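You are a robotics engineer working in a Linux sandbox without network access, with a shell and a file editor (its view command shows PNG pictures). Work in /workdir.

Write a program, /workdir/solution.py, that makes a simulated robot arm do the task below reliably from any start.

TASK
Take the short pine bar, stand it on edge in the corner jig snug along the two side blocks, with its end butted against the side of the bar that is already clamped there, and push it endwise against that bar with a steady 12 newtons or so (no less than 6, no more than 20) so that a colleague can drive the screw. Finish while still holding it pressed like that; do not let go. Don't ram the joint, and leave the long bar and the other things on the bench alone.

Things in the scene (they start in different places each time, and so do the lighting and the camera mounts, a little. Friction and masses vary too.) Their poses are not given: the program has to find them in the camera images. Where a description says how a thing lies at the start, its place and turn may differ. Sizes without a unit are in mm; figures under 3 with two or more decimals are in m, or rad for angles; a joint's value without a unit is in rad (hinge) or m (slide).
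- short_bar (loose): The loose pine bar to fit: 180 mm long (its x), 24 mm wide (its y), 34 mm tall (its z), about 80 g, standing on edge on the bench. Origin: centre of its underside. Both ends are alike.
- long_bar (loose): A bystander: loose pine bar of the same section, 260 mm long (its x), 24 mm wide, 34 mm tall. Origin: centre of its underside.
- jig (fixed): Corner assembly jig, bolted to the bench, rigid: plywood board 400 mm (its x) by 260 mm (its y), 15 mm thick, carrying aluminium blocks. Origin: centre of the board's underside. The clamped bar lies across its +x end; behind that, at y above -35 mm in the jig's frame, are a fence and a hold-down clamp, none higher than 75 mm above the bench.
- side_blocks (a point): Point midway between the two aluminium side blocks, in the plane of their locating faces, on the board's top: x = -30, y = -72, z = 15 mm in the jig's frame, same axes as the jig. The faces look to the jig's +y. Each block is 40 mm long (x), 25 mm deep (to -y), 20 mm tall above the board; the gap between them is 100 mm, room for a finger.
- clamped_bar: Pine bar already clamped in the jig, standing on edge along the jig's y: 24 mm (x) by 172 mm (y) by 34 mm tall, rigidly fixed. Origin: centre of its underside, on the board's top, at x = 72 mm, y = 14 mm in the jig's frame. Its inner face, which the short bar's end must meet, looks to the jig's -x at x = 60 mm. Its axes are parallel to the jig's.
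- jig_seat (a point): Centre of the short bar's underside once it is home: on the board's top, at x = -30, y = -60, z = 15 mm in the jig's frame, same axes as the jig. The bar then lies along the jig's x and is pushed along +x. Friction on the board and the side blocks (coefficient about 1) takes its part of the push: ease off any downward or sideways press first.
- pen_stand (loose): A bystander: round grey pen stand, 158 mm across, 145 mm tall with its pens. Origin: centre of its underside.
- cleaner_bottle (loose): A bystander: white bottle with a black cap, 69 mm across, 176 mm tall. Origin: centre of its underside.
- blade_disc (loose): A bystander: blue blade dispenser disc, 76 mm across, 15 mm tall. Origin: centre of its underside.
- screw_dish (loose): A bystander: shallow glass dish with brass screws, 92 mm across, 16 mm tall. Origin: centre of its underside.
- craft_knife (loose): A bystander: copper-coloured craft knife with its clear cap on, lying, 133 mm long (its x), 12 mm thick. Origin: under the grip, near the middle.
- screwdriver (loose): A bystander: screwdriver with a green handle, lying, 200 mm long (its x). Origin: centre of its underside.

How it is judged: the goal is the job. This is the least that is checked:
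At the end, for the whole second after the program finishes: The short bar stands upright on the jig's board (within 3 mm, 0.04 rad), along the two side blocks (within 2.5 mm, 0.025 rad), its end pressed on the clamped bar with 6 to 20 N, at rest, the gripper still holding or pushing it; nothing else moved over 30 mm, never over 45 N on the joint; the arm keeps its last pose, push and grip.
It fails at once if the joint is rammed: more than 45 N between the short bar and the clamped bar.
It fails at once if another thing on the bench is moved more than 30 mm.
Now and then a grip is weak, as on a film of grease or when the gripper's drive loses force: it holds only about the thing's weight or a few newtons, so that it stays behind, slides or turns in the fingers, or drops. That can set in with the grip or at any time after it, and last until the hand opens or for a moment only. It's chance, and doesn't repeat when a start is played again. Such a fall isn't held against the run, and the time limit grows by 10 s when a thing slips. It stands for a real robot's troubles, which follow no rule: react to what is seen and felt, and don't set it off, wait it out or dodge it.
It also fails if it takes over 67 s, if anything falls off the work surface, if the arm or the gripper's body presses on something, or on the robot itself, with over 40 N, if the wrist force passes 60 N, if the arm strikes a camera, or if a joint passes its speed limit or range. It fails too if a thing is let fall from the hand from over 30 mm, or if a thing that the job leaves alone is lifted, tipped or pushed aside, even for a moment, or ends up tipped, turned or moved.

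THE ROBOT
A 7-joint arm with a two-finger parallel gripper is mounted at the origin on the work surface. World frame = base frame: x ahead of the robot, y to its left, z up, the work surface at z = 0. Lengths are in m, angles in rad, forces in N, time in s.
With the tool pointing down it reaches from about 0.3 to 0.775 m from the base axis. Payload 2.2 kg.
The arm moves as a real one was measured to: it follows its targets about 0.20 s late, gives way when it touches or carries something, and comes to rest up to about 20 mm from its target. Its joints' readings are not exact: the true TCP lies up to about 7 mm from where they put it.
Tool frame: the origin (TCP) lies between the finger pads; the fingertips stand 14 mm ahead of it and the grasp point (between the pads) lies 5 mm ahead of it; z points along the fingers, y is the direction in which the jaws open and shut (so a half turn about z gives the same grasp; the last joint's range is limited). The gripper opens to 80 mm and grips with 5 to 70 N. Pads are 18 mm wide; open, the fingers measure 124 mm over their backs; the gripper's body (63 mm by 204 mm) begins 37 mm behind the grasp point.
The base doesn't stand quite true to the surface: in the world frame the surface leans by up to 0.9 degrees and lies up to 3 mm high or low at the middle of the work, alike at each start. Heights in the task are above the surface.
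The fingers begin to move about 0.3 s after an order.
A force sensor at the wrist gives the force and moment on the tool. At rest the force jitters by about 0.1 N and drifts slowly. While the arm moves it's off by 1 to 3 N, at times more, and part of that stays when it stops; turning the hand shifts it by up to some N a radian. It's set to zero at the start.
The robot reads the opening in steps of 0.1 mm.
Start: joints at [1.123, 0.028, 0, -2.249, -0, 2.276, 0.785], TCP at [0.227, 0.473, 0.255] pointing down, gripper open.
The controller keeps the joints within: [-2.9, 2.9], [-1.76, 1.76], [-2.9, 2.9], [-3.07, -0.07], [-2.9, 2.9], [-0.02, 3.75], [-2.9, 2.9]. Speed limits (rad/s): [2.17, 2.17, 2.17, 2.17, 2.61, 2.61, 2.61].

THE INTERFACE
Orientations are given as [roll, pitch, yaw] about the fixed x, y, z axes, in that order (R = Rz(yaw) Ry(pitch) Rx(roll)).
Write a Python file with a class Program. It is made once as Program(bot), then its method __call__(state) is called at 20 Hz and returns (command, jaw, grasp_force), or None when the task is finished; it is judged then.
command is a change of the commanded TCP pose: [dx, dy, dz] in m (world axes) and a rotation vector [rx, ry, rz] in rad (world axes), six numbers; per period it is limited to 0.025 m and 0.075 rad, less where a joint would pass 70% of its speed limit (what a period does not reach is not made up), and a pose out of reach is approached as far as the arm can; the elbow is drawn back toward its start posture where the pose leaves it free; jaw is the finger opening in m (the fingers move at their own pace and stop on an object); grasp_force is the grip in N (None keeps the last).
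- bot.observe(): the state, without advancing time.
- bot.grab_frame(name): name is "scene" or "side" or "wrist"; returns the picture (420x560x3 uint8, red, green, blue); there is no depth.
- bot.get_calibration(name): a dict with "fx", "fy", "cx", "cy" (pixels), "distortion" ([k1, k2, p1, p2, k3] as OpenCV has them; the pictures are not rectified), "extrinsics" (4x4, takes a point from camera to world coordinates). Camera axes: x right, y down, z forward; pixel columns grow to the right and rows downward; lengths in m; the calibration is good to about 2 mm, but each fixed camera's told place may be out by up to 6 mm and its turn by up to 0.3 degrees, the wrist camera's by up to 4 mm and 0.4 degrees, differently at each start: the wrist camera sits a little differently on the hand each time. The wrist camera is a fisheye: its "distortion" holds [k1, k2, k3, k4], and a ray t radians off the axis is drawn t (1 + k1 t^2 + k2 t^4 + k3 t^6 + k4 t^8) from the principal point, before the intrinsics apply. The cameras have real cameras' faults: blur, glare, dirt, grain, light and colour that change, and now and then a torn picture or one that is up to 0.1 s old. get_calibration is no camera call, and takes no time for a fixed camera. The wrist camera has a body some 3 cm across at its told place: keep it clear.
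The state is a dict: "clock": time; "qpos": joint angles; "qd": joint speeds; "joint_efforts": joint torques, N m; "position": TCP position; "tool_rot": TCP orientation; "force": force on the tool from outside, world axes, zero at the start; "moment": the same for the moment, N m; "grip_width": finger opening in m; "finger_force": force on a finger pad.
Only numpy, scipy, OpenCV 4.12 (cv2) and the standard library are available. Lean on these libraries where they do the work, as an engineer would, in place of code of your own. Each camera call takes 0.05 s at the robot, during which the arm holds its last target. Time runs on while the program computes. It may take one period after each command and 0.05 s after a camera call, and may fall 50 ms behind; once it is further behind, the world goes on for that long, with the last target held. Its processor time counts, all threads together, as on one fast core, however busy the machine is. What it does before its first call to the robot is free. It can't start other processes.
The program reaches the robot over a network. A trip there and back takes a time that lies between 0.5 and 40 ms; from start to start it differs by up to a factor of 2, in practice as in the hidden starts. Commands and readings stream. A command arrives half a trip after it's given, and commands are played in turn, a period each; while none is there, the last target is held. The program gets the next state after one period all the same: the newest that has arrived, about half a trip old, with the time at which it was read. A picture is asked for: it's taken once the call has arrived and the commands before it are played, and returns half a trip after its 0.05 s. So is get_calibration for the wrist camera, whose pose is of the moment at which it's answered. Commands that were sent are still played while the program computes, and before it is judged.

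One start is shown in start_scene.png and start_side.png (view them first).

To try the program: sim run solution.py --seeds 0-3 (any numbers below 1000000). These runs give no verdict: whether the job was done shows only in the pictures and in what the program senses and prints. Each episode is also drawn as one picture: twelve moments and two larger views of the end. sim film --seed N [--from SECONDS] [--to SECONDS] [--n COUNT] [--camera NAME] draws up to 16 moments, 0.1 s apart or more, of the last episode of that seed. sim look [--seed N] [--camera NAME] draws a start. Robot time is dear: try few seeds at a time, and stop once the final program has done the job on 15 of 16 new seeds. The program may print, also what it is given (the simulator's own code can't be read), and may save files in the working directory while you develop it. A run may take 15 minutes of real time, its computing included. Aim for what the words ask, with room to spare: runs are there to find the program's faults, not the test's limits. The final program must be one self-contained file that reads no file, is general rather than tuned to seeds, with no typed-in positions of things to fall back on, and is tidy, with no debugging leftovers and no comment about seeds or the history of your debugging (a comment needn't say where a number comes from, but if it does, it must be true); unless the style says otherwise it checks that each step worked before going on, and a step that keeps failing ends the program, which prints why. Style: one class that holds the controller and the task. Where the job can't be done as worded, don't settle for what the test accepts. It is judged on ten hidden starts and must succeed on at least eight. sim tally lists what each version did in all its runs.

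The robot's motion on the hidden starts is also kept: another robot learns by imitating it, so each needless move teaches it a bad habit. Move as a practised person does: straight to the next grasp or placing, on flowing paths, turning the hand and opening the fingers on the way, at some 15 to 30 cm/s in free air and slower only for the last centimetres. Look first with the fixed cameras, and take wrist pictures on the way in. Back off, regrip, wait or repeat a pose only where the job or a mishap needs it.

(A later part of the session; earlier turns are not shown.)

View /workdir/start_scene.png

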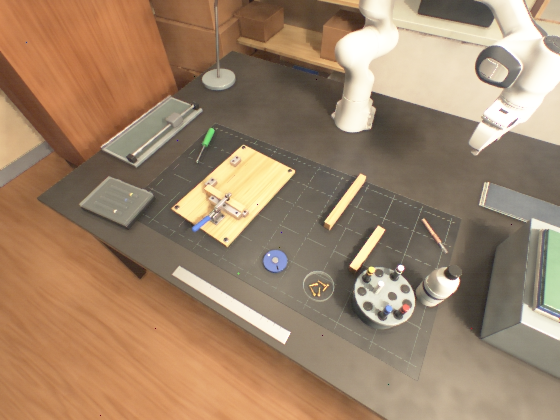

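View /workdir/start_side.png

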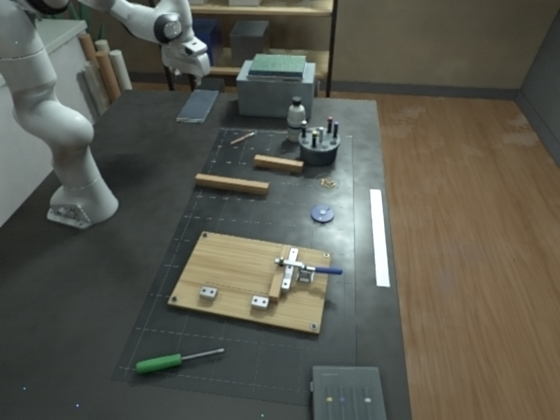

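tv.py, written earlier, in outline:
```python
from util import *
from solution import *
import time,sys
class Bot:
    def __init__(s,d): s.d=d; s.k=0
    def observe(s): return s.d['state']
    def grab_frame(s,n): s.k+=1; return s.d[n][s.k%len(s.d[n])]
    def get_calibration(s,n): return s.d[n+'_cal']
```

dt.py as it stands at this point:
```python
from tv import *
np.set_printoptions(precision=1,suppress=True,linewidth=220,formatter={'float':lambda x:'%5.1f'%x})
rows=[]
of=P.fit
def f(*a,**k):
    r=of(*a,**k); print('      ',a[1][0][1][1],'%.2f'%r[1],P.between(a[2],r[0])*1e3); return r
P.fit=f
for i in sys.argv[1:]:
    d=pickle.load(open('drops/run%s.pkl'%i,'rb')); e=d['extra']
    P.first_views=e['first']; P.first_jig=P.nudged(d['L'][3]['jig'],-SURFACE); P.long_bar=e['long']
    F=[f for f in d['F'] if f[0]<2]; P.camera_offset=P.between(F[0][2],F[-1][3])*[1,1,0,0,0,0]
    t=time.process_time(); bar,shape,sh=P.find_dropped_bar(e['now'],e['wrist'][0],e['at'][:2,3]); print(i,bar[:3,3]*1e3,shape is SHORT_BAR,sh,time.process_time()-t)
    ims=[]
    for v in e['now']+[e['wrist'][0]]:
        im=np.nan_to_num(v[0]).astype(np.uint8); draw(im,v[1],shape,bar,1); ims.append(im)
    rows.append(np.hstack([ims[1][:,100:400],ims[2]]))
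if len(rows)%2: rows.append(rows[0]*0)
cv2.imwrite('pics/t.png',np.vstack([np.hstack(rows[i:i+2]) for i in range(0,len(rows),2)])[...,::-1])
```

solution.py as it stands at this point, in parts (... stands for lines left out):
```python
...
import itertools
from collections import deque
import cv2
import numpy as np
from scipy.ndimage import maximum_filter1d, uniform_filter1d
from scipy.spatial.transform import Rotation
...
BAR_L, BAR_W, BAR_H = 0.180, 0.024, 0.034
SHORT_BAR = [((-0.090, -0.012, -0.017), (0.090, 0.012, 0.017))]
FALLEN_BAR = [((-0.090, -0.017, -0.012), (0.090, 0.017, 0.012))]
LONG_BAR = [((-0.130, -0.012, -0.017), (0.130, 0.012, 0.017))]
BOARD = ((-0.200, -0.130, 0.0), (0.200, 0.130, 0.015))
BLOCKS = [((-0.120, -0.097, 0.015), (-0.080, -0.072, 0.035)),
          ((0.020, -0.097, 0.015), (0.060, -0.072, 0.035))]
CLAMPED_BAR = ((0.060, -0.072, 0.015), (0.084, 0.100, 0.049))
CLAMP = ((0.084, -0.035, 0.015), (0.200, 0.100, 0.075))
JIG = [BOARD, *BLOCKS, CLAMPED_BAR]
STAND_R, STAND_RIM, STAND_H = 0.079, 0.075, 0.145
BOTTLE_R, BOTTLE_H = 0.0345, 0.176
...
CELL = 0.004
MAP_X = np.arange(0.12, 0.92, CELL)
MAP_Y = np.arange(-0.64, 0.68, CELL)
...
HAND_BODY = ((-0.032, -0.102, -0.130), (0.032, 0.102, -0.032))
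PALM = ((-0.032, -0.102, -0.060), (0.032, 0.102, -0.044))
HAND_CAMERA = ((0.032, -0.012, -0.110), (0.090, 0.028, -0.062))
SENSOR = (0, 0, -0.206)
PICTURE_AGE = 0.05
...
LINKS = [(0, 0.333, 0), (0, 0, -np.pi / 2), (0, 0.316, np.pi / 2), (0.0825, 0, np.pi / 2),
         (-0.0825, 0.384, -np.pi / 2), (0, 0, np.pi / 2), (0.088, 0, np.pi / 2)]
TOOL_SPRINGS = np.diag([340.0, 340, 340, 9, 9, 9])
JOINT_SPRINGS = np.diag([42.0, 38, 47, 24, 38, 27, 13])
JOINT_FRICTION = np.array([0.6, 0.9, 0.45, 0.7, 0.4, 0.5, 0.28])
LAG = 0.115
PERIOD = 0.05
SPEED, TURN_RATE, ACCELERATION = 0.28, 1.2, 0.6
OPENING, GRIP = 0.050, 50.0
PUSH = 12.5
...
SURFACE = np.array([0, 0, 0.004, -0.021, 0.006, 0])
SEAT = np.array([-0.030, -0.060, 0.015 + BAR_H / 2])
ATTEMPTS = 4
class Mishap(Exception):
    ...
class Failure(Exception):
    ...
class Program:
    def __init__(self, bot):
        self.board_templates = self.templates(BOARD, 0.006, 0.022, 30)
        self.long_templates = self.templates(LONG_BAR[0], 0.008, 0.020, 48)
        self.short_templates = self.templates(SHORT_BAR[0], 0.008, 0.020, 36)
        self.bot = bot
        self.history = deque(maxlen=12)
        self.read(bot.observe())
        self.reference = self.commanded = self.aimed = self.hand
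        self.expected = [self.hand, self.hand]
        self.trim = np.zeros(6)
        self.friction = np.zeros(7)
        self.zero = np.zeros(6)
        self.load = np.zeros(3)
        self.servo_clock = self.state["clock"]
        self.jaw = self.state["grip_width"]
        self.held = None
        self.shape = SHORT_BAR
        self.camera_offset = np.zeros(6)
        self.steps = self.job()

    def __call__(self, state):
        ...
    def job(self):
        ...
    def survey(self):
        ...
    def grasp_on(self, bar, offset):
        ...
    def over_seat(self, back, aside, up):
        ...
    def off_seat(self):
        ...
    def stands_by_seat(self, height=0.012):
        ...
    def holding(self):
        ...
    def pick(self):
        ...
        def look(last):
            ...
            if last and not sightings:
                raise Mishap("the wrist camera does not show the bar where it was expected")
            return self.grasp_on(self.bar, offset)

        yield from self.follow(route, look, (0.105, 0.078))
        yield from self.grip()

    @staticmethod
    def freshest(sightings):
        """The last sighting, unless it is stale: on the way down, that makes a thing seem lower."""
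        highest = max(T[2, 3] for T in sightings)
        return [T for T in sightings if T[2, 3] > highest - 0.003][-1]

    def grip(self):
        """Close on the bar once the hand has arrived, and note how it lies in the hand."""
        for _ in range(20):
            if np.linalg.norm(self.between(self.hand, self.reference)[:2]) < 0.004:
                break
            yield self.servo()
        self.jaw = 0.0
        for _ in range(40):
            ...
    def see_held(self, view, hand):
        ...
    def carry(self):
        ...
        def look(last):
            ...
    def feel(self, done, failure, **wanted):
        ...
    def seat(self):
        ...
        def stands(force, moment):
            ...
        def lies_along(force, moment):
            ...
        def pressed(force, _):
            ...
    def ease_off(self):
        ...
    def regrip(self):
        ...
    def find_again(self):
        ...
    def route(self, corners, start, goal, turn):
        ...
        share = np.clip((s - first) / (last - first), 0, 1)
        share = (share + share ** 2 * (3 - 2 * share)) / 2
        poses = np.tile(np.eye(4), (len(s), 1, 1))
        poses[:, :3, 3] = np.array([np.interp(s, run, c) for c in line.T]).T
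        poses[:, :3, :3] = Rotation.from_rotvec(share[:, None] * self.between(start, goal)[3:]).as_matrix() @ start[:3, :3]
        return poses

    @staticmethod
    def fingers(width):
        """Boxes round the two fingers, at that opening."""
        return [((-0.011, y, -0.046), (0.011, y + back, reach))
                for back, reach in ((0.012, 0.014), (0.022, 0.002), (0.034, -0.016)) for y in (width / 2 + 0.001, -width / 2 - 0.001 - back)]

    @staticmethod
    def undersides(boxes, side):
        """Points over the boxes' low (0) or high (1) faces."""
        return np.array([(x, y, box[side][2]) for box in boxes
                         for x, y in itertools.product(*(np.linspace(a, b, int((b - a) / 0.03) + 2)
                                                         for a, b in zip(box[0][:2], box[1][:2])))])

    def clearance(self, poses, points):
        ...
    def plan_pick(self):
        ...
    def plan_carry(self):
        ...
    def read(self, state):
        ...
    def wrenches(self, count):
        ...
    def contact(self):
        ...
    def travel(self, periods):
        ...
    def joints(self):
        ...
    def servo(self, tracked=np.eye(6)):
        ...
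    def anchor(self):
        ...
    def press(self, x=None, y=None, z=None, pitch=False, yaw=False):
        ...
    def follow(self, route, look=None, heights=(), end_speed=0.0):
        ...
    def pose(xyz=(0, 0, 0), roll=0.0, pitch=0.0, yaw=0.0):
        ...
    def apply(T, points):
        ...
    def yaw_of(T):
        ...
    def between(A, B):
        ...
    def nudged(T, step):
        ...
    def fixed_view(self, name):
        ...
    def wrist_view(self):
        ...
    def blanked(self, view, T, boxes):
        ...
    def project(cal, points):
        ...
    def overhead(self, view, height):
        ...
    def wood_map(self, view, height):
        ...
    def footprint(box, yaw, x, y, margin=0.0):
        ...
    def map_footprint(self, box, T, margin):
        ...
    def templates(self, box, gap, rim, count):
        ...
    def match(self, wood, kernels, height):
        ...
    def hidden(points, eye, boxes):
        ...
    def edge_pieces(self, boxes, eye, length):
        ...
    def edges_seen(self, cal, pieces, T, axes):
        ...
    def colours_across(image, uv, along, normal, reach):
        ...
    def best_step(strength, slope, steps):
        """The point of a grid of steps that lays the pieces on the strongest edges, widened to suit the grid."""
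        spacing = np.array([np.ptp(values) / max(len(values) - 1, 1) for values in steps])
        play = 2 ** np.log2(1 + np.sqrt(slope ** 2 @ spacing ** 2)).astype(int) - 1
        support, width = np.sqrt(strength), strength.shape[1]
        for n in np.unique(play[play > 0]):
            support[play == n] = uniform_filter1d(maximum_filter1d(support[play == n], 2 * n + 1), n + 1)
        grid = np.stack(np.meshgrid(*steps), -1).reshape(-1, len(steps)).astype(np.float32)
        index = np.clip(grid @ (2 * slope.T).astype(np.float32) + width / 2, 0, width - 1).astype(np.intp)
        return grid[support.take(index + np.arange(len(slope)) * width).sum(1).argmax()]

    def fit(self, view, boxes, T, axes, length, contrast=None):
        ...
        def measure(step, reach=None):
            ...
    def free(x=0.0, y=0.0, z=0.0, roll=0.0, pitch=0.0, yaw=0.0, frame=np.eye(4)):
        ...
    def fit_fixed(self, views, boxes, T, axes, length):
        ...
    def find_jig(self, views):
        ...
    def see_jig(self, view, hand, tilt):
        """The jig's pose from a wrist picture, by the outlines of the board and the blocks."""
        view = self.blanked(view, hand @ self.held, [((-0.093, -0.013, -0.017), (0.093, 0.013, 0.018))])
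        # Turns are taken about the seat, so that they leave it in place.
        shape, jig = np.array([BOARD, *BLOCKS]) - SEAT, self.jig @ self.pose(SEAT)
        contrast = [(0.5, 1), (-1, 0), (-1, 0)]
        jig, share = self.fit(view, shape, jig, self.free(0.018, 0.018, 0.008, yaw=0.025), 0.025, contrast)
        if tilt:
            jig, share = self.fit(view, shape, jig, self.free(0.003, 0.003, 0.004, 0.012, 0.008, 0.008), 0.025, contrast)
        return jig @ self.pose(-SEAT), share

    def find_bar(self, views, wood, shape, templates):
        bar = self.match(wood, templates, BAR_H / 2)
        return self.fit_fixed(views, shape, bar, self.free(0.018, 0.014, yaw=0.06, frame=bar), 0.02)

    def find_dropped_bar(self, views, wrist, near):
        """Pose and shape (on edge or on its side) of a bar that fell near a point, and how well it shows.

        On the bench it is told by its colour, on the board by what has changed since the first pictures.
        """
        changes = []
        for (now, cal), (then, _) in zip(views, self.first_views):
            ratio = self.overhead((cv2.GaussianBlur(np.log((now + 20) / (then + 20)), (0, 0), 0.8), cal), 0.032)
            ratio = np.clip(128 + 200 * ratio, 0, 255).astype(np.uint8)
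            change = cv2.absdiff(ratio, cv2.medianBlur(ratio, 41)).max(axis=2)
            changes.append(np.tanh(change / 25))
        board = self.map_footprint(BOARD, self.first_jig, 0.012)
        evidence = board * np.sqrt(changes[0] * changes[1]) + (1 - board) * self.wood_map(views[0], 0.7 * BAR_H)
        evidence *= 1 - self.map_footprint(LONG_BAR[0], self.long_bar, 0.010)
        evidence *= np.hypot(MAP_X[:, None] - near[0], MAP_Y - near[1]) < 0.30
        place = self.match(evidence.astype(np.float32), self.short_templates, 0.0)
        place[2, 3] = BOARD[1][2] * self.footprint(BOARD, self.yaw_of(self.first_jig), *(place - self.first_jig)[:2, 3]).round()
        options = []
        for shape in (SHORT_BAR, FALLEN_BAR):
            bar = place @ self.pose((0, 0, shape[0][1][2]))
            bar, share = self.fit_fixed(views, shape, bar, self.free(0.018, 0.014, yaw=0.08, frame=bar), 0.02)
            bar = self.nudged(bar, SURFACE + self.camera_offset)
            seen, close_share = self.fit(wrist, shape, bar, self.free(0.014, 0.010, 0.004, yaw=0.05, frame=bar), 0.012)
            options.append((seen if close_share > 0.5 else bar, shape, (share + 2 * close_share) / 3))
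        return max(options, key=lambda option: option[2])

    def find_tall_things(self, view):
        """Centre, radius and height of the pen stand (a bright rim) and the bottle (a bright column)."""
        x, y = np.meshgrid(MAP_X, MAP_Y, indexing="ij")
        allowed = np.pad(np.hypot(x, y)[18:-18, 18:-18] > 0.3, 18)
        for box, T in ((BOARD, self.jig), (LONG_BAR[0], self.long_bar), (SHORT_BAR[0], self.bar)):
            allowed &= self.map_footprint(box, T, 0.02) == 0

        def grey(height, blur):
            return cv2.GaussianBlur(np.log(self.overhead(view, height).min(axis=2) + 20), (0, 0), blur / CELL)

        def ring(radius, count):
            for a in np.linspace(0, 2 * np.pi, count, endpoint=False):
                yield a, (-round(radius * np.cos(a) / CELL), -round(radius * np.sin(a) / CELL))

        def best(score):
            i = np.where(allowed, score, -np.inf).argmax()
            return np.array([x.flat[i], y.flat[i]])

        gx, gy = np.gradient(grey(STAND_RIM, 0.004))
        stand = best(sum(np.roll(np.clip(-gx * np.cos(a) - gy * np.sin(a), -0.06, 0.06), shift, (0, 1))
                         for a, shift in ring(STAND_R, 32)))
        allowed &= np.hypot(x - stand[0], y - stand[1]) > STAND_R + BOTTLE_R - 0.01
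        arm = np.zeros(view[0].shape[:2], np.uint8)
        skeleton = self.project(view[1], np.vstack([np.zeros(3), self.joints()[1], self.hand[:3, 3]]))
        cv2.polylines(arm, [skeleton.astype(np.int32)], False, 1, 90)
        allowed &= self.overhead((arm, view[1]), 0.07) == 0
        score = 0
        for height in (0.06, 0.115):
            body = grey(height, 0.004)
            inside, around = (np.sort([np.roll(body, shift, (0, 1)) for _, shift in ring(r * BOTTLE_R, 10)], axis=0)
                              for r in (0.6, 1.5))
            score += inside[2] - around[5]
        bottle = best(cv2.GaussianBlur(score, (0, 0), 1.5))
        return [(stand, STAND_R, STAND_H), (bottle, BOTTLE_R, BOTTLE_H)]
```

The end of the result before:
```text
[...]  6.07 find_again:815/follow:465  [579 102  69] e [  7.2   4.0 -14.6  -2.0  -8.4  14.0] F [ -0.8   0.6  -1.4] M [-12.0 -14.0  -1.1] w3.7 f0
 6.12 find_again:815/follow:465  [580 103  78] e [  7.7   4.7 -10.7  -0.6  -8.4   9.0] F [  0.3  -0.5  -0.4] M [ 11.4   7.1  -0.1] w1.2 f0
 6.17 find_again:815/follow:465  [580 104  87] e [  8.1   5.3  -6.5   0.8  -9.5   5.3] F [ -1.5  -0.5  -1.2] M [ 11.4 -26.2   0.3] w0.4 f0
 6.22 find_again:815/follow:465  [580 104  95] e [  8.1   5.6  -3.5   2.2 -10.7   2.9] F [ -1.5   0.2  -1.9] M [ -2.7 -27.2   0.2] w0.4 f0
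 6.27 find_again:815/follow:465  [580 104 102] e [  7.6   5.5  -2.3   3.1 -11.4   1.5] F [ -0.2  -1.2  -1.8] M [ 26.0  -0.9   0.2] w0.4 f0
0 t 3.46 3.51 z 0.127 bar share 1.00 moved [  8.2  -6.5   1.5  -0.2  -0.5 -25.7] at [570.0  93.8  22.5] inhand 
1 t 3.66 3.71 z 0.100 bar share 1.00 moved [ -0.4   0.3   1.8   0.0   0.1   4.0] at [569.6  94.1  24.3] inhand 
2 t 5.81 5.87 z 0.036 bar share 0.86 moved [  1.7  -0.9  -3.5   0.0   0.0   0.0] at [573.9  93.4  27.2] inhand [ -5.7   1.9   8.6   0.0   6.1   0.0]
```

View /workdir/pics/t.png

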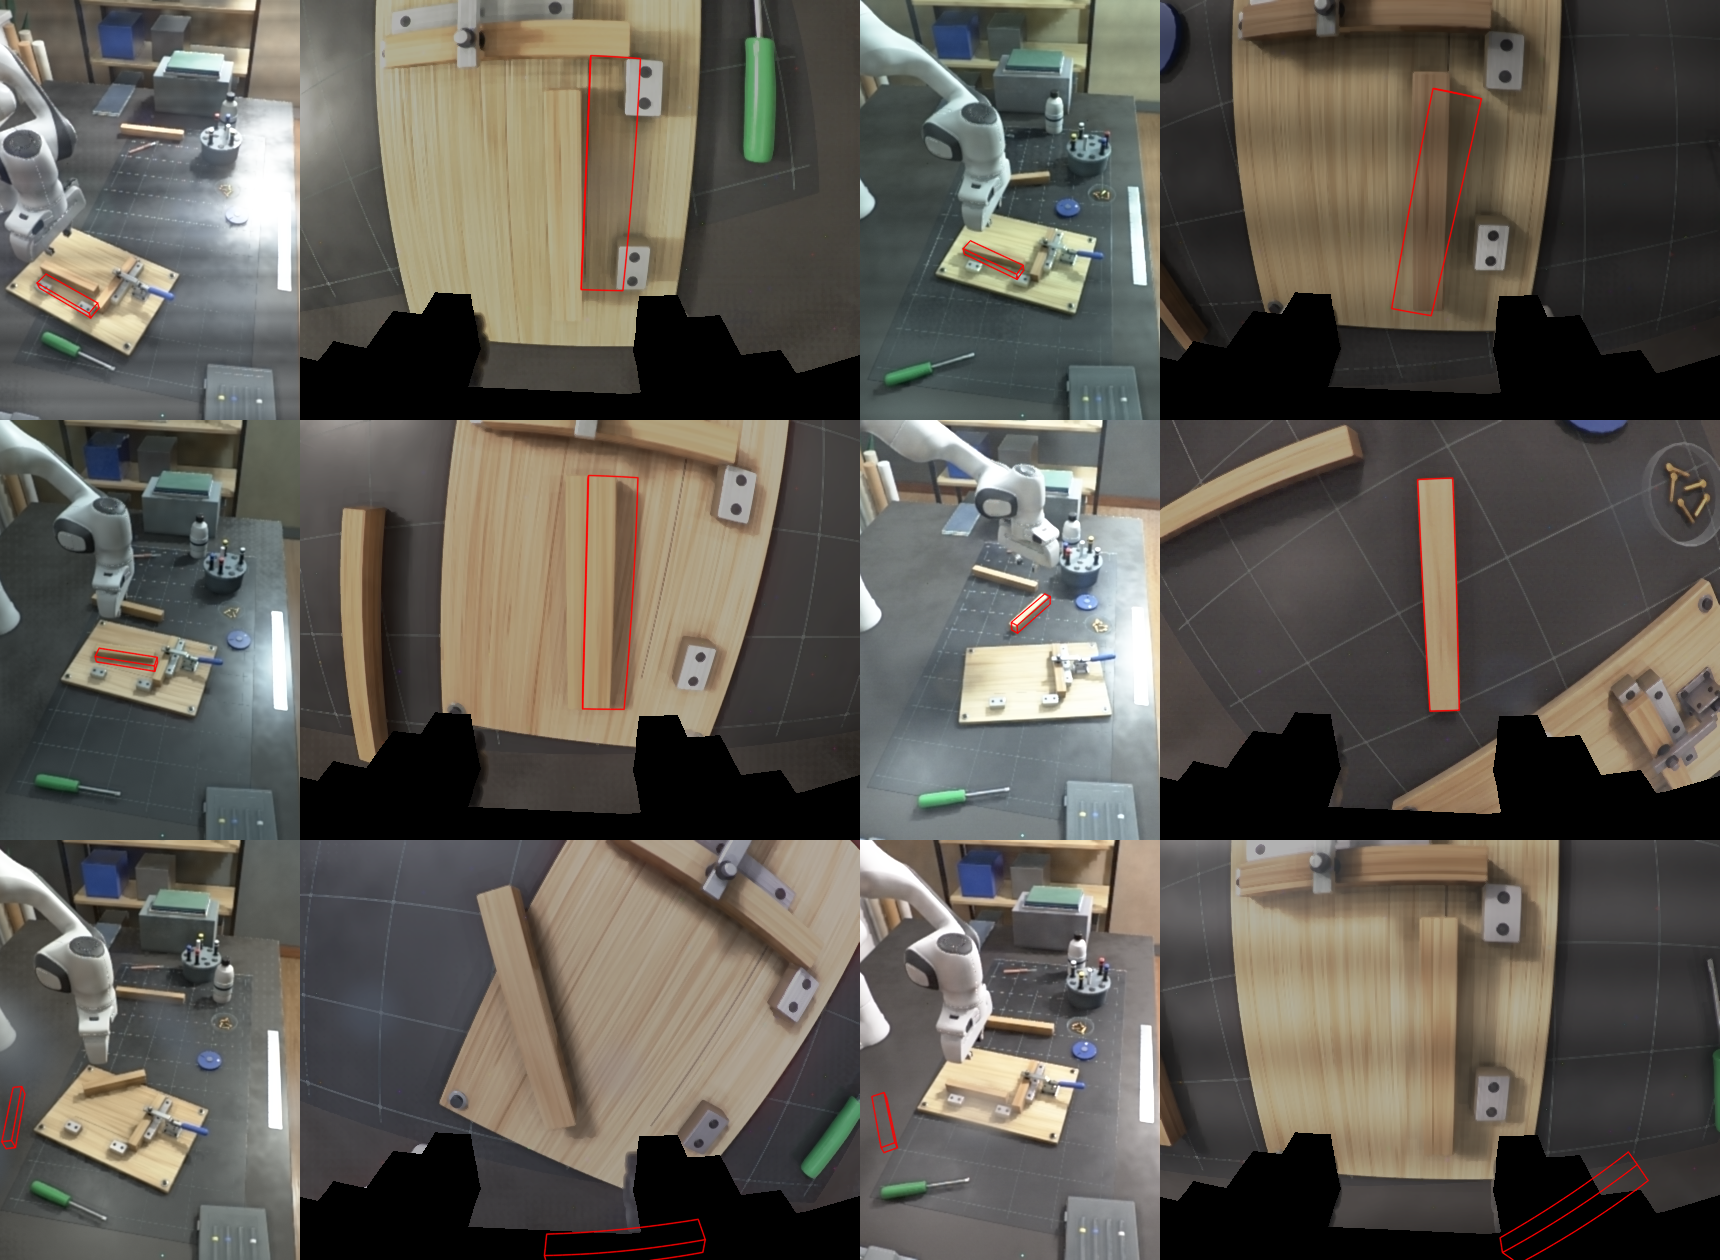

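```bash
cd /workdir; python3 - <<'E'
s=open('solution.py').read()
def rep(a,b):
    global s
    assert s.count(a)==1,(s.count(a),a)
    s=s.replace(a,b)
a=s.index('    def find_dropped_bar'); b=s.index('    def find_tall_things')
s=s[:a]+'''    def find_dropped_bar(self, views, wrist, near):
        """Pose and shape (on edge or on its side) of a bar that fell near a point, and how well it shows.

        On the bench it is told by its colour, on the board by what has changed since the first
        pictures. There only its shadow is plain, so the cameras are brought into line on the jig
        and must agree on its edges.
        """
        board = self.map_footprint(BOARD, self.jig, 0.008)
        evidence = (np.hypot(MAP_X[:, None] - near[0], MAP_Y - near[1]) < 0.25) * (
            1 - self.map_footprint(LONG_BAR[0], self.long_bar, 0.012))
        aligned = []
        for (now, cal), first in zip(views, self.first_views):
            jig, _ = self.fit(first, JIG, self.first_jig, self.free(0.012, 0.012, yaw=0.02), 0.03)
            cal = {**cal, "extrinsics": self.jig @ np.linalg.inv(jig) @ cal["extrinsics"]}
            aligned.append((now, cal))
            ratio = self.overhead((cv2.GaussianBlur(np.log((now + 20) / (first[0] + 20)), (0, 0), 0.8), cal), 0.035)
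            ratio = np.clip(128 + 200 * ratio, 0, 255).astype(np.uint8)
            change = np.tanh(cv2.absdiff(ratio, cv2.medianBlur(ratio, 41)).max(axis=2) / 25)
            evidence = evidence * np.sqrt(board * change + (1 - board) * self.wood_map((now, cal), 0.7 * BAR_H))
        place = self.match(evidence.astype(np.float32), self.short_templates, 0.0)
        on_board = (np.abs((np.linalg.inv(self.jig) @ place)[:2, 3]) < BOARD[1][:2]).all()
        place[2, 3] = self.apply(self.jig, (0, 0, BOARD[1][2]))[2] if on_board else SURFACE[2]
        place = self.nudged(place, SURFACE * (0, 0, 0, 1, 1, 1))

        options = []
        for shape in (SHORT_BAR, FALLEN_BAR):
            grid = itertools.product(np.linspace(-0.032, 0.032, 9), np.linspace(-0.16, 0.16, 9))
            for aside, yaw in grid:
                bar = place @ self.pose((0, aside, shape[0][1][2]), yaw=yaw)
                options.append((*self.joint([wrist, *aligned], shape, bar), shape))
        _, bar, shape = max(options, key=lambda option: option[0])
        bar, share = self.fit(wrist, shape, bar, self.free(0.008, 0.003, 0.003, yaw=0.015, frame=bar), 0.012)
        return bar, shape, share

    def joint(self, views, shape, T):
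        g = np.array(list(itertools.product(np.linspace(-0.03, 0.03, 31), np.linspace(-0.004, 0.004, 9), np.linspace(-0.02, 0.02, 5))))
        axes = self.free(1, 1, yaw=1, frame=T) * 0.01
        g = g / 0.01
        total = 0
        for image, cal in views:
            *pieces, outline, _ = self.edge_pieces(shape, self.apply(np.linalg.inv(T), cal["extrinsics"][:3, 3]), 0.015)
            uv, along, normal, slope = self.edges_seen(cal, pieces, T, axes)
            reach = 45
            c = self.colours_across(image, uv, along, normal, reach)
            st = np.sqrt(np.fmax(np.linalg.norm(c[:, 4:] - c[:, :-4], axis=2), 0))
            idx = np.clip(g @ (2 * slope.T) + 2 * reach + .5, 0, 4 * reach).astype(int)
            total = total + np.log(st[np.arange(len(slope)), idx].mean(1) + 0.3)
        return total.max(), self.nudged(T, g[total.argmax()] @ axes)

'''+s[b:]
rep("        self.camera_offset = np.zeros(6)\n","")
rep('''        view = self.blanked(view, hand @ self.held, [((-0.093, -0.013, -0.017), (0.093, 0.013, 0.018))])
''','''        if self.held is not None:
            view = self.blanked(view, hand @ self.held, [((-0.093, -0.013, -0.017), (0.093, 0.013, 0.018))])
''')
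open('solution.py','w').write(s)
E
cat > dt.py <<'E'
from tv import *
np.set_printoptions(precision=1,suppress=True,linewidth=220,formatter={'float':lambda x:'%5.1f'%x})
rows=[]
for i in sys.argv[1:]:
    d=pickle.load(open('drops/run%s.pkl'%i,'rb')); e=d['extra']
    P.first_views=e['first']; P.first_jig=P.nudged(d['L'][3]['jig'],-SURFACE); P.long_bar=e['long']; P.jig=e['jig']
    j,sh=P.see_jig(*e['wrist'],True); print('jig',sh,P.between(P.jig,j)*1e3)
    if sh>0.6: P.jig=j
    t=time.process_time(); bar,shape,sh=P.find_dropped_bar(e['now'],e['wrist'][0],e['at'][:2,3]); print(i,bar[:3,3]*1e3,shape is SHORT_BAR,sh,time.process_time()-t)
    ims=[]
    for v in e['now']+[e['wrist'][0]]:
        im=np.nan_to_num(v[0]).astype(np.uint8); draw(im,v[1],shape,bar,1); ims.append(im)
    rows.append(np.hstack([ims[1][:,100:400],ims[2]]))
if len(rows)%2: rows.append(rows[0]*0)
cv2.imwrite('pics/t.png',np.vstack([np.hstack(rows[i:i+2]) for i in range(0,len(rows),2)])[...,::-1])
E
python3 dt.py 11 12 13 14 15 16
```

View /workdir/pics/t.png

```text
jig 0.8148148148148148 [  1.8 -10.6  -0.5  -0.9  -5.3 -22.3]
11 [368.4 -335.0  36.5] True 0.6666666666666666 1.671095175
jig 0.7540983606557377 [  7.4 -12.9   2.7   2.3  -5.6 -24.8]
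12 [498.9 -221.7  39.2] True 0.4444444444444444 1.7869427260000004
jig 0.6557377049180327 [ 12.2 -14.4   1.3   1.2  -2.7 -31.4]
13 [477.9 -98.8  32.1] False 1.0 1.8210298839999997
jig 1.0 [  4.6 -12.6   5.7   0.6  -0.7 -40.4]
14 [577.8  91.3  22.0] True 1.0 2.0226814199999996
jig 0.7222222222222222 [  5.2 -10.2   4.6  -0.4  -2.8 -20.9]
15 [473.6 -144.1  39.4] True 0.9473684210526315 1.9092288350000004
jig 0.8 [  0.3  -1.7  -0.7   1.4  -4.9  12.2]
16 [448.6 -253.2  34.9] False 0.32786885245901637 1.9094786260000003
```

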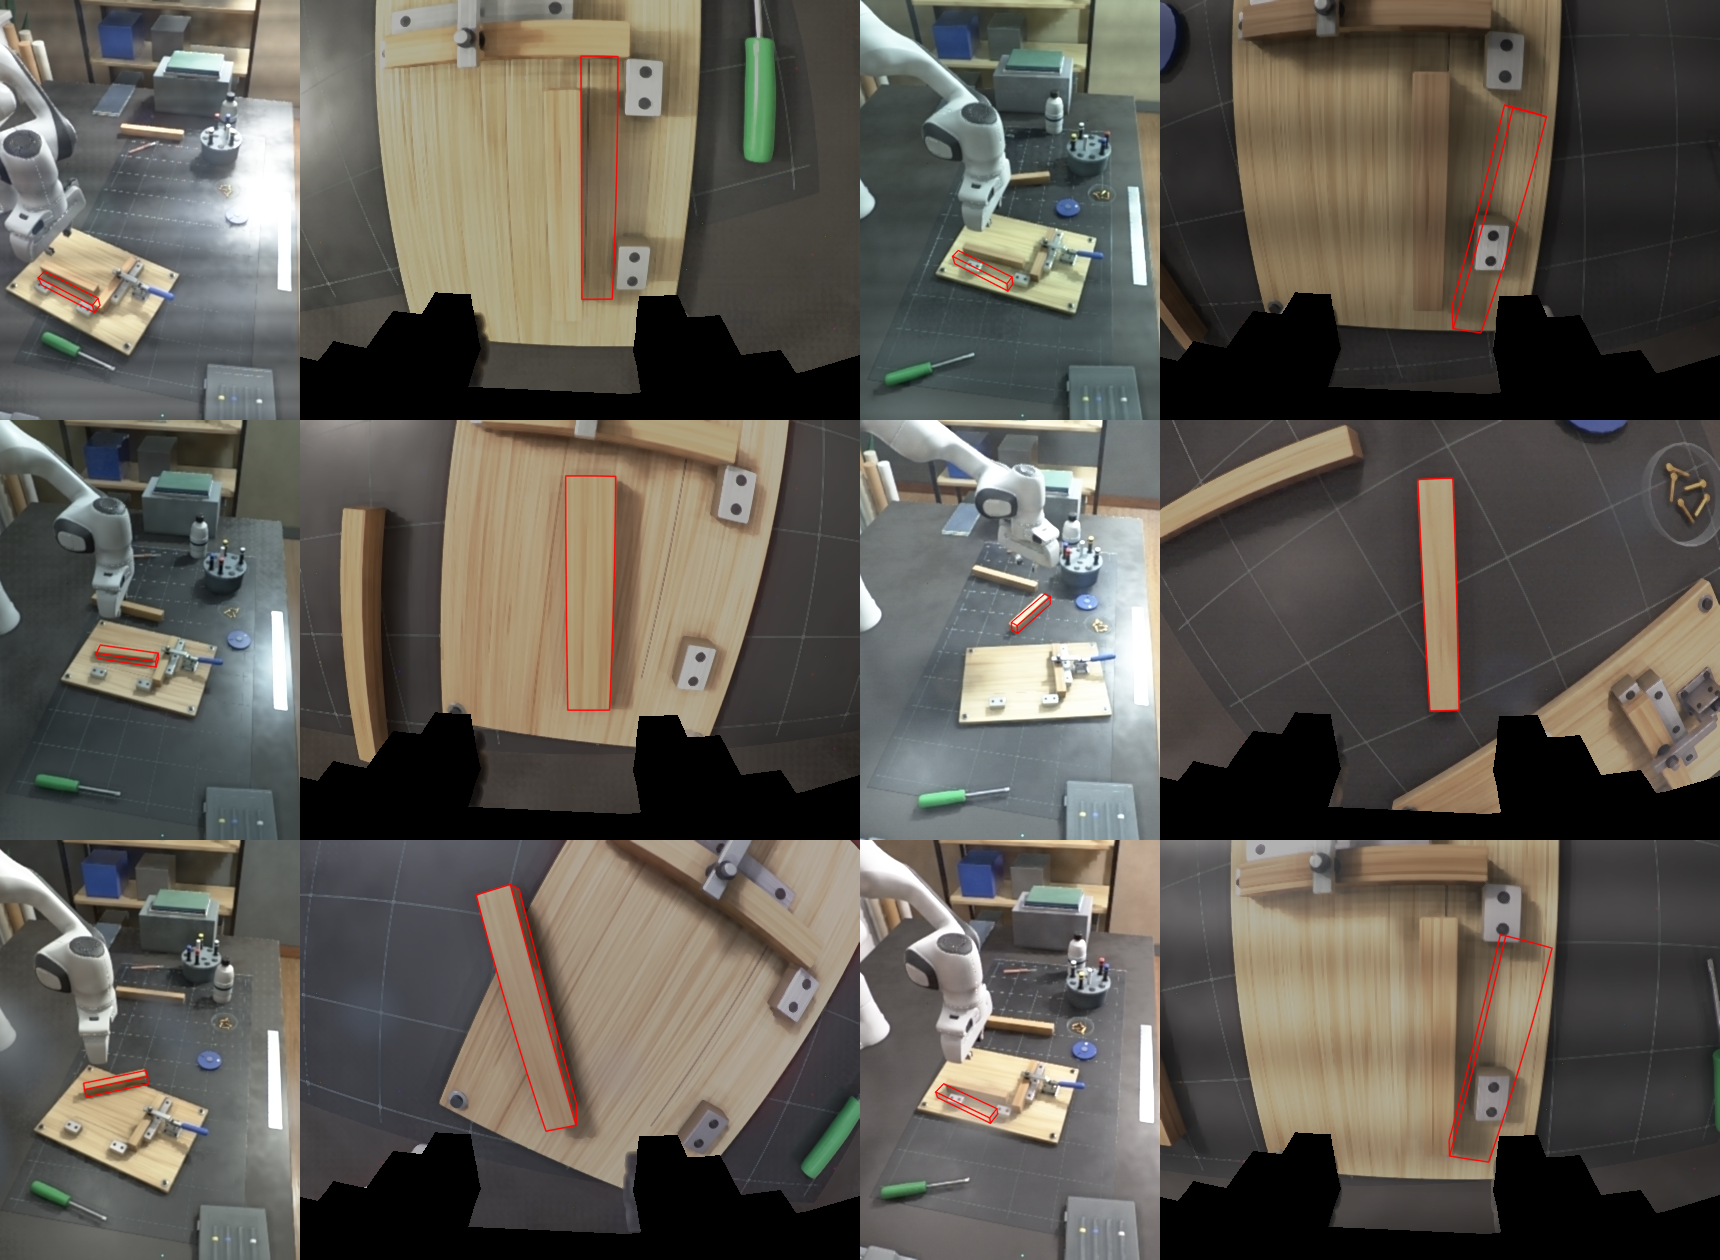

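```bash
cd /workdir; python3 - <<'E'
s=open('solution.py').read()
def rep(a,b):
    global s
    assert s.count(a)==1,(s.count(a),a)
    s=s.replace(a,b)
a=s.index('    def find_dropped_bar'); b=s.index('    def find_tall_things')
s=s[:a]+'''    def find_dropped_bar(self, views, wrist, near):
        """Pose and shape (on edge or on its side) of a bar that fell near a point, and how well it shows.

        On the bench it is told by its colour, on the board by what has changed since the first
        pictures. There its shadow is plainer than itself, so the cameras are brought into line on
        the jig and must agree on its edges.
        """
        board = self.map_footprint(BOARD, self.jig, 0.008)
        evidence = 1 - self.map_footprint(LONG_BAR[0], self.long_bar, 0.012)
        evidence *= np.hypot(MAP_X[:, None] - near[0], MAP_Y - near[1]) < 0.25
        changes = []
        for (now, cal), first in zip(views, self.first_views):
            jig, _ = self.fit(first, JIG, self.first_jig, self.free(0.012, 0.012, yaw=0.02), 0.03)
            cal = {**cal, "extrinsics": self.jig @ np.linalg.inv(jig) @ cal["extrinsics"]}
            changes.append((128 + 150 * np.log((now + 20) / (first[0] + 20)), cal))
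            change = cv2.GaussianBlur(self.overhead(changes[-1], 0.035), (0, 0), 0.8).clip(0, 255).astype(np.uint8)
            change = np.tanh(cv2.absdiff(change, cv2.medianBlur(change, 41)).max(axis=2) / 20)
            evidence *= np.sqrt(board * change + (1 - board) * self.wood_map((now, cal), 0.7 * BAR_H))
        place = self.nudged(self.match(evidence.astype(np.float32), self.short_templates, 0.0), SURFACE)
        local = (np.linalg.inv(self.jig) @ place)[:2, 3]
        witnesses = [self.blanked(wrist, self.jig, np.array([*BLOCKS, CLAMPED_BAR]) + [[-0.002], [0.002]]), *views]
        if (np.abs(local) < BOARD[1][:2]).all():
            place[:3, 3] = self.apply(self.jig, (*local, BOARD[1][2]))
            witnesses[1:] = changes

        options = [(*self.agreed(witnesses, shape, place @ self.pose((0, aside, shape[0][1][2]), yaw=yaw)), shape)
                   for shape in (SHORT_BAR, FALLEN_BAR) for aside in (-0.024, 0, 0.024) for yaw in (-0.12, 0, 0.12)]
        _, bar, shape = max(options, key=lambda option: option[0])
        bar, share = self.fit(witnesses[0], shape, bar, self.free(0.006, 0.002, 0.003, yaw=0.012, frame=bar), 0.012)
        return bar, shape, share

    def agreed(self, views, shape, T):
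        """Score and pose, near T, at which all the views show the shape's edges, however faintly."""
        axes = self.free(0.033, 0.012, yaw=0.06, frame=T)
        grid = np.array(list(itertools.product(*(np.linspace(-1, 1, n) for n in (31, 21, 9)))), np.float32)
        score, reach = 0, 60
        for image, cal in views:
            pieces = self.edge_pieces(shape, self.apply(np.linalg.inv(T), cal["extrinsics"][:3, 3]), 0.02)[:3]
            uv, along, normal, slope = self.edges_seen(cal, pieces, T, axes)
            colours = self.colours_across(image, uv, along, normal, reach)
            strength = np.fmax(np.linalg.norm(colours[:, 4:] - colours[:, :-4], axis=2), 0)
            support = np.tanh(maximum_filter1d(strength, 3) / 20)
            score += np.log(self.support_at(support, slope, grid) / len(slope) + 0.05)
        return score.max(), self.nudged(T, grid[score.argmax()] @ axes)

'''+s[b:]
rep('''    @staticmethod
    def best_step(strength, slope, steps):''','''    @staticmethod
    def support_at(support, slope, grid):
        """For each step in the grid, the sum over the pieces of the support where that step puts them."""
        width = support.shape[1]
        index = np.clip(grid @ (2 * slope.T).astype(np.float32) + width / 2, 0, width - 1).astype(np.intp)
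        return support.take(index + np.arange(len(slope)) * width).sum(axis=1)

    def best_step(self, strength, slope, steps):''')
rep('''        index = np.clip(grid @ (2 * slope.T).astype(np.float32) + width / 2, 0, width - 1).astype(np.intp)
        return grid[support.take(index + np.arange(len(slope)) * width).sum(1).argmax()]''','''        return grid[self.support_at(support, slope, grid).argmax()]''')
rep("support, width = np.sqrt(strength), strength.shape[1]","support = np.sqrt(strength)")
rep("self.free(0.018, 0.018, 0.008, yaw=0.025)","self.free(0.018, 0.022, 0.008, yaw=0.04)")
open('solution.py','w').write(s)
E
python3 dt.py 11 12 13 14 15 16
```

View /workdir/pics/t.png

```text
jig 0.7962962962962963 [  1.9 -10.7  -0.6  -0.8  -4.9 -23.4]
11 [353.0 -305.8  35.9] True 0.8048780487804879 0.6359272060000001
jig 0.7377049180327869 [  7.5 -13.0   2.5   2.4  -5.2 -26.2]
12 [519.8 -188.9  34.2] False 0.37254901960784315 0.670238833
jig 0.639344262295082 [ 12.2 -14.4   1.2   1.5  -2.1 -32.2]
13 [477.9 -98.8  32.2] False 1.0 0.651181266
jig 1.0 [  4.7 -12.7   5.6   0.5  -0.2 -41.2]
14 [577.8  91.3  21.9] True 1.0 0.6803241660000001
jig 0.7222222222222222 [  5.2 -10.2   4.6  -0.1  -2.7 -21.2]
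15 [473.6 -143.9  38.6] True 0.9649122807017544 0.7164090090000004
jig 0.8 [  0.3  -1.7  -0.7   1.4  -4.9  12.4]
16 [467.3 -206.9  33.3] False 0.5 0.6319157629999994
```

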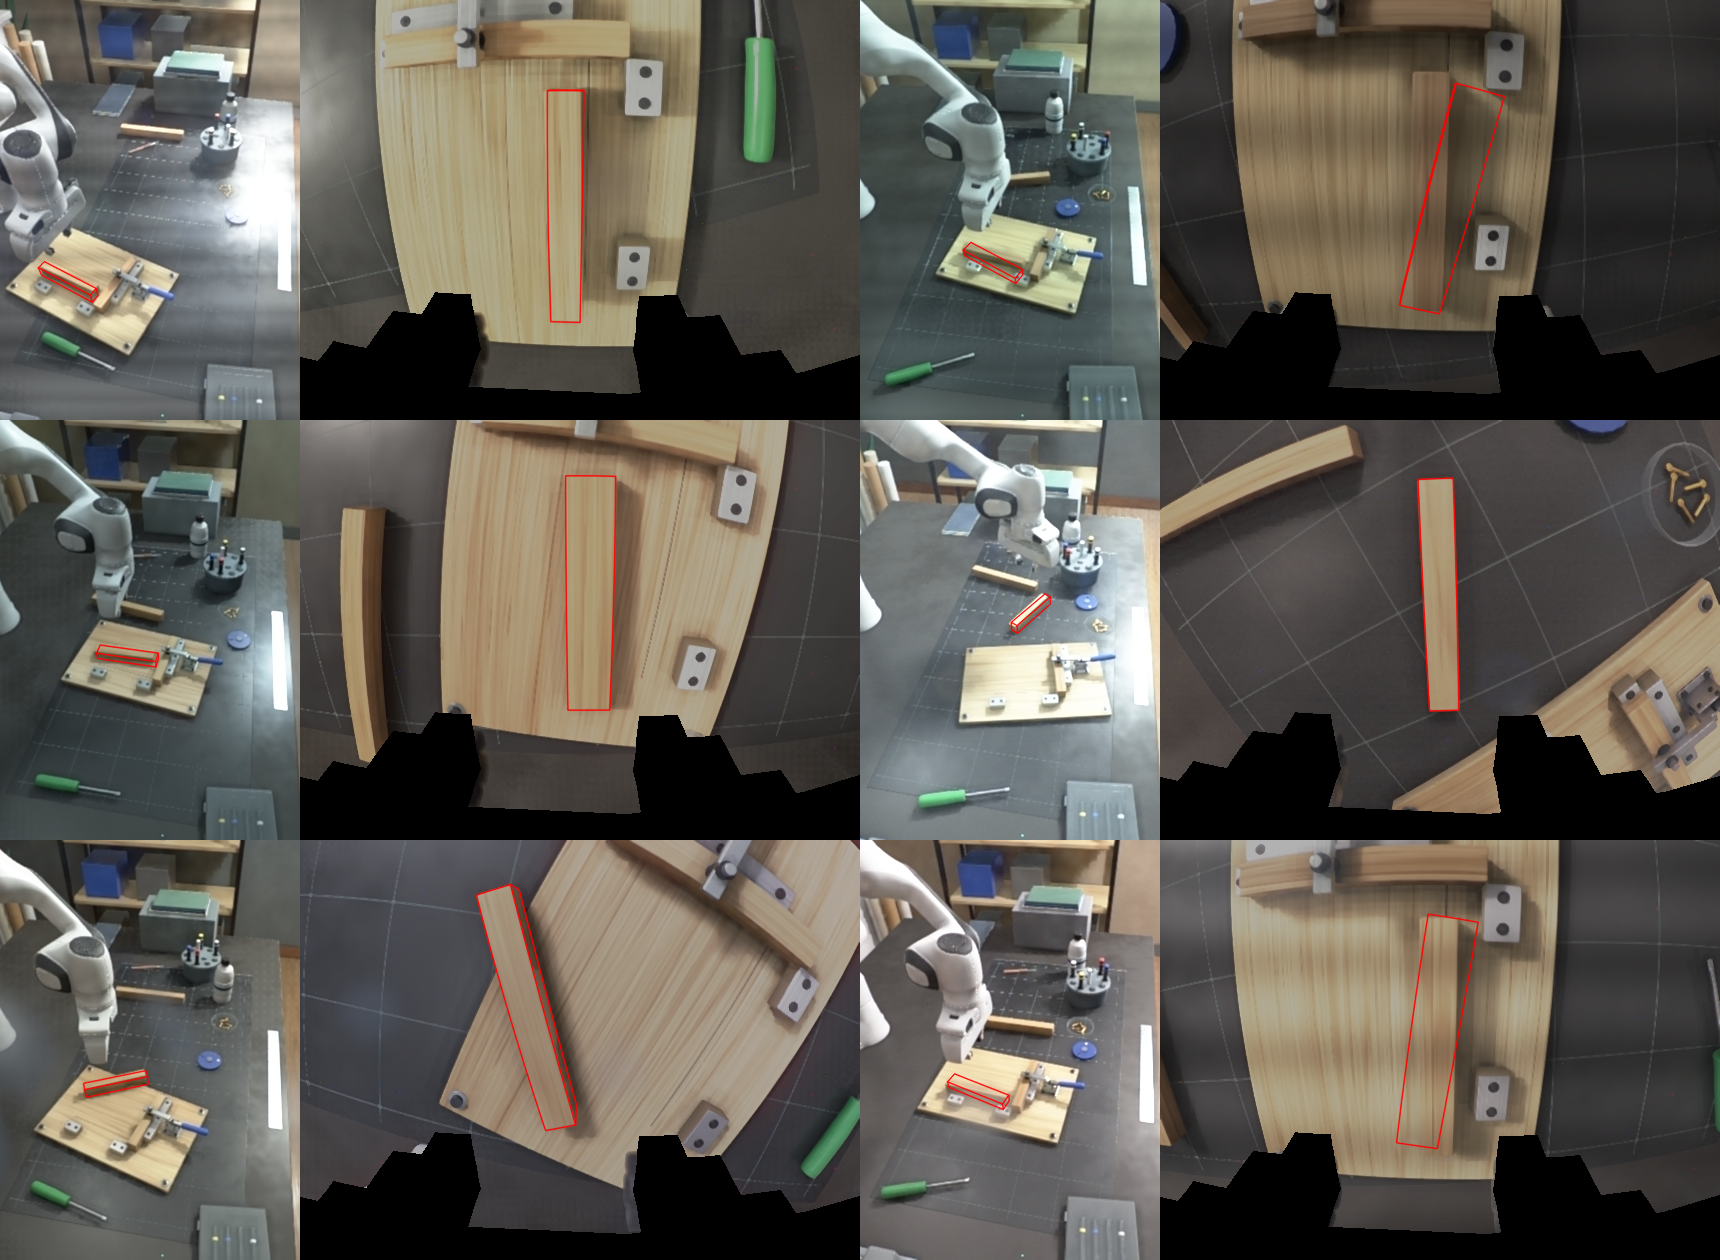

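```bash
cd /workdir; sed -i 's/for aside in (-0.024, 0, 0.024) for yaw in (-0.12, 0, 0.12)\]/for aside in (-0.024, 0, 0.024) for yaw in 0.12 * np.arange(-3, 4)]/; s/for n in (31, 21, 9)/for n in (19, 19, 9)/' solution.py; python3 dt.py 11 12 13 14 15 16
```

View /workdir/pics/t.png

```text
jig 0.7962962962962963 [  1.9 -10.7  -0.6  -0.8  -4.9 -23.4]
11 [353.0 -305.8  35.9] True 0.8048780487804879 0.9131640840000002
jig 0.7377049180327869 [  7.5 -13.0   2.5   2.4  -5.2 -26.2]
12 [531.1 -177.8  39.3] True 1.0 0.9062950459999999
jig 0.639344262295082 [ 12.2 -14.4   1.2   1.5  -2.1 -32.2]
13 [477.9 -98.8  32.3] False 0.9722222222222222 0.8579860529999999
jig 1.0 [  4.7 -12.7   5.6   0.5  -0.2 -41.2]
14 [577.8  91.3  21.9] True 1.0 0.6630691039999999
jig 0.7222222222222222 [  5.2 -10.2   4.6  -0.1  -2.7 -21.2]
15 [473.5 -144.0  38.8] True 0.9824561403508771 0.9128667739999994
jig 0.8 [  0.3  -1.7  -0.7   1.4  -4.9  12.4]
16 [466.2 -210.5  38.7] True 0.7777777777777778 0.7960975769999994
```

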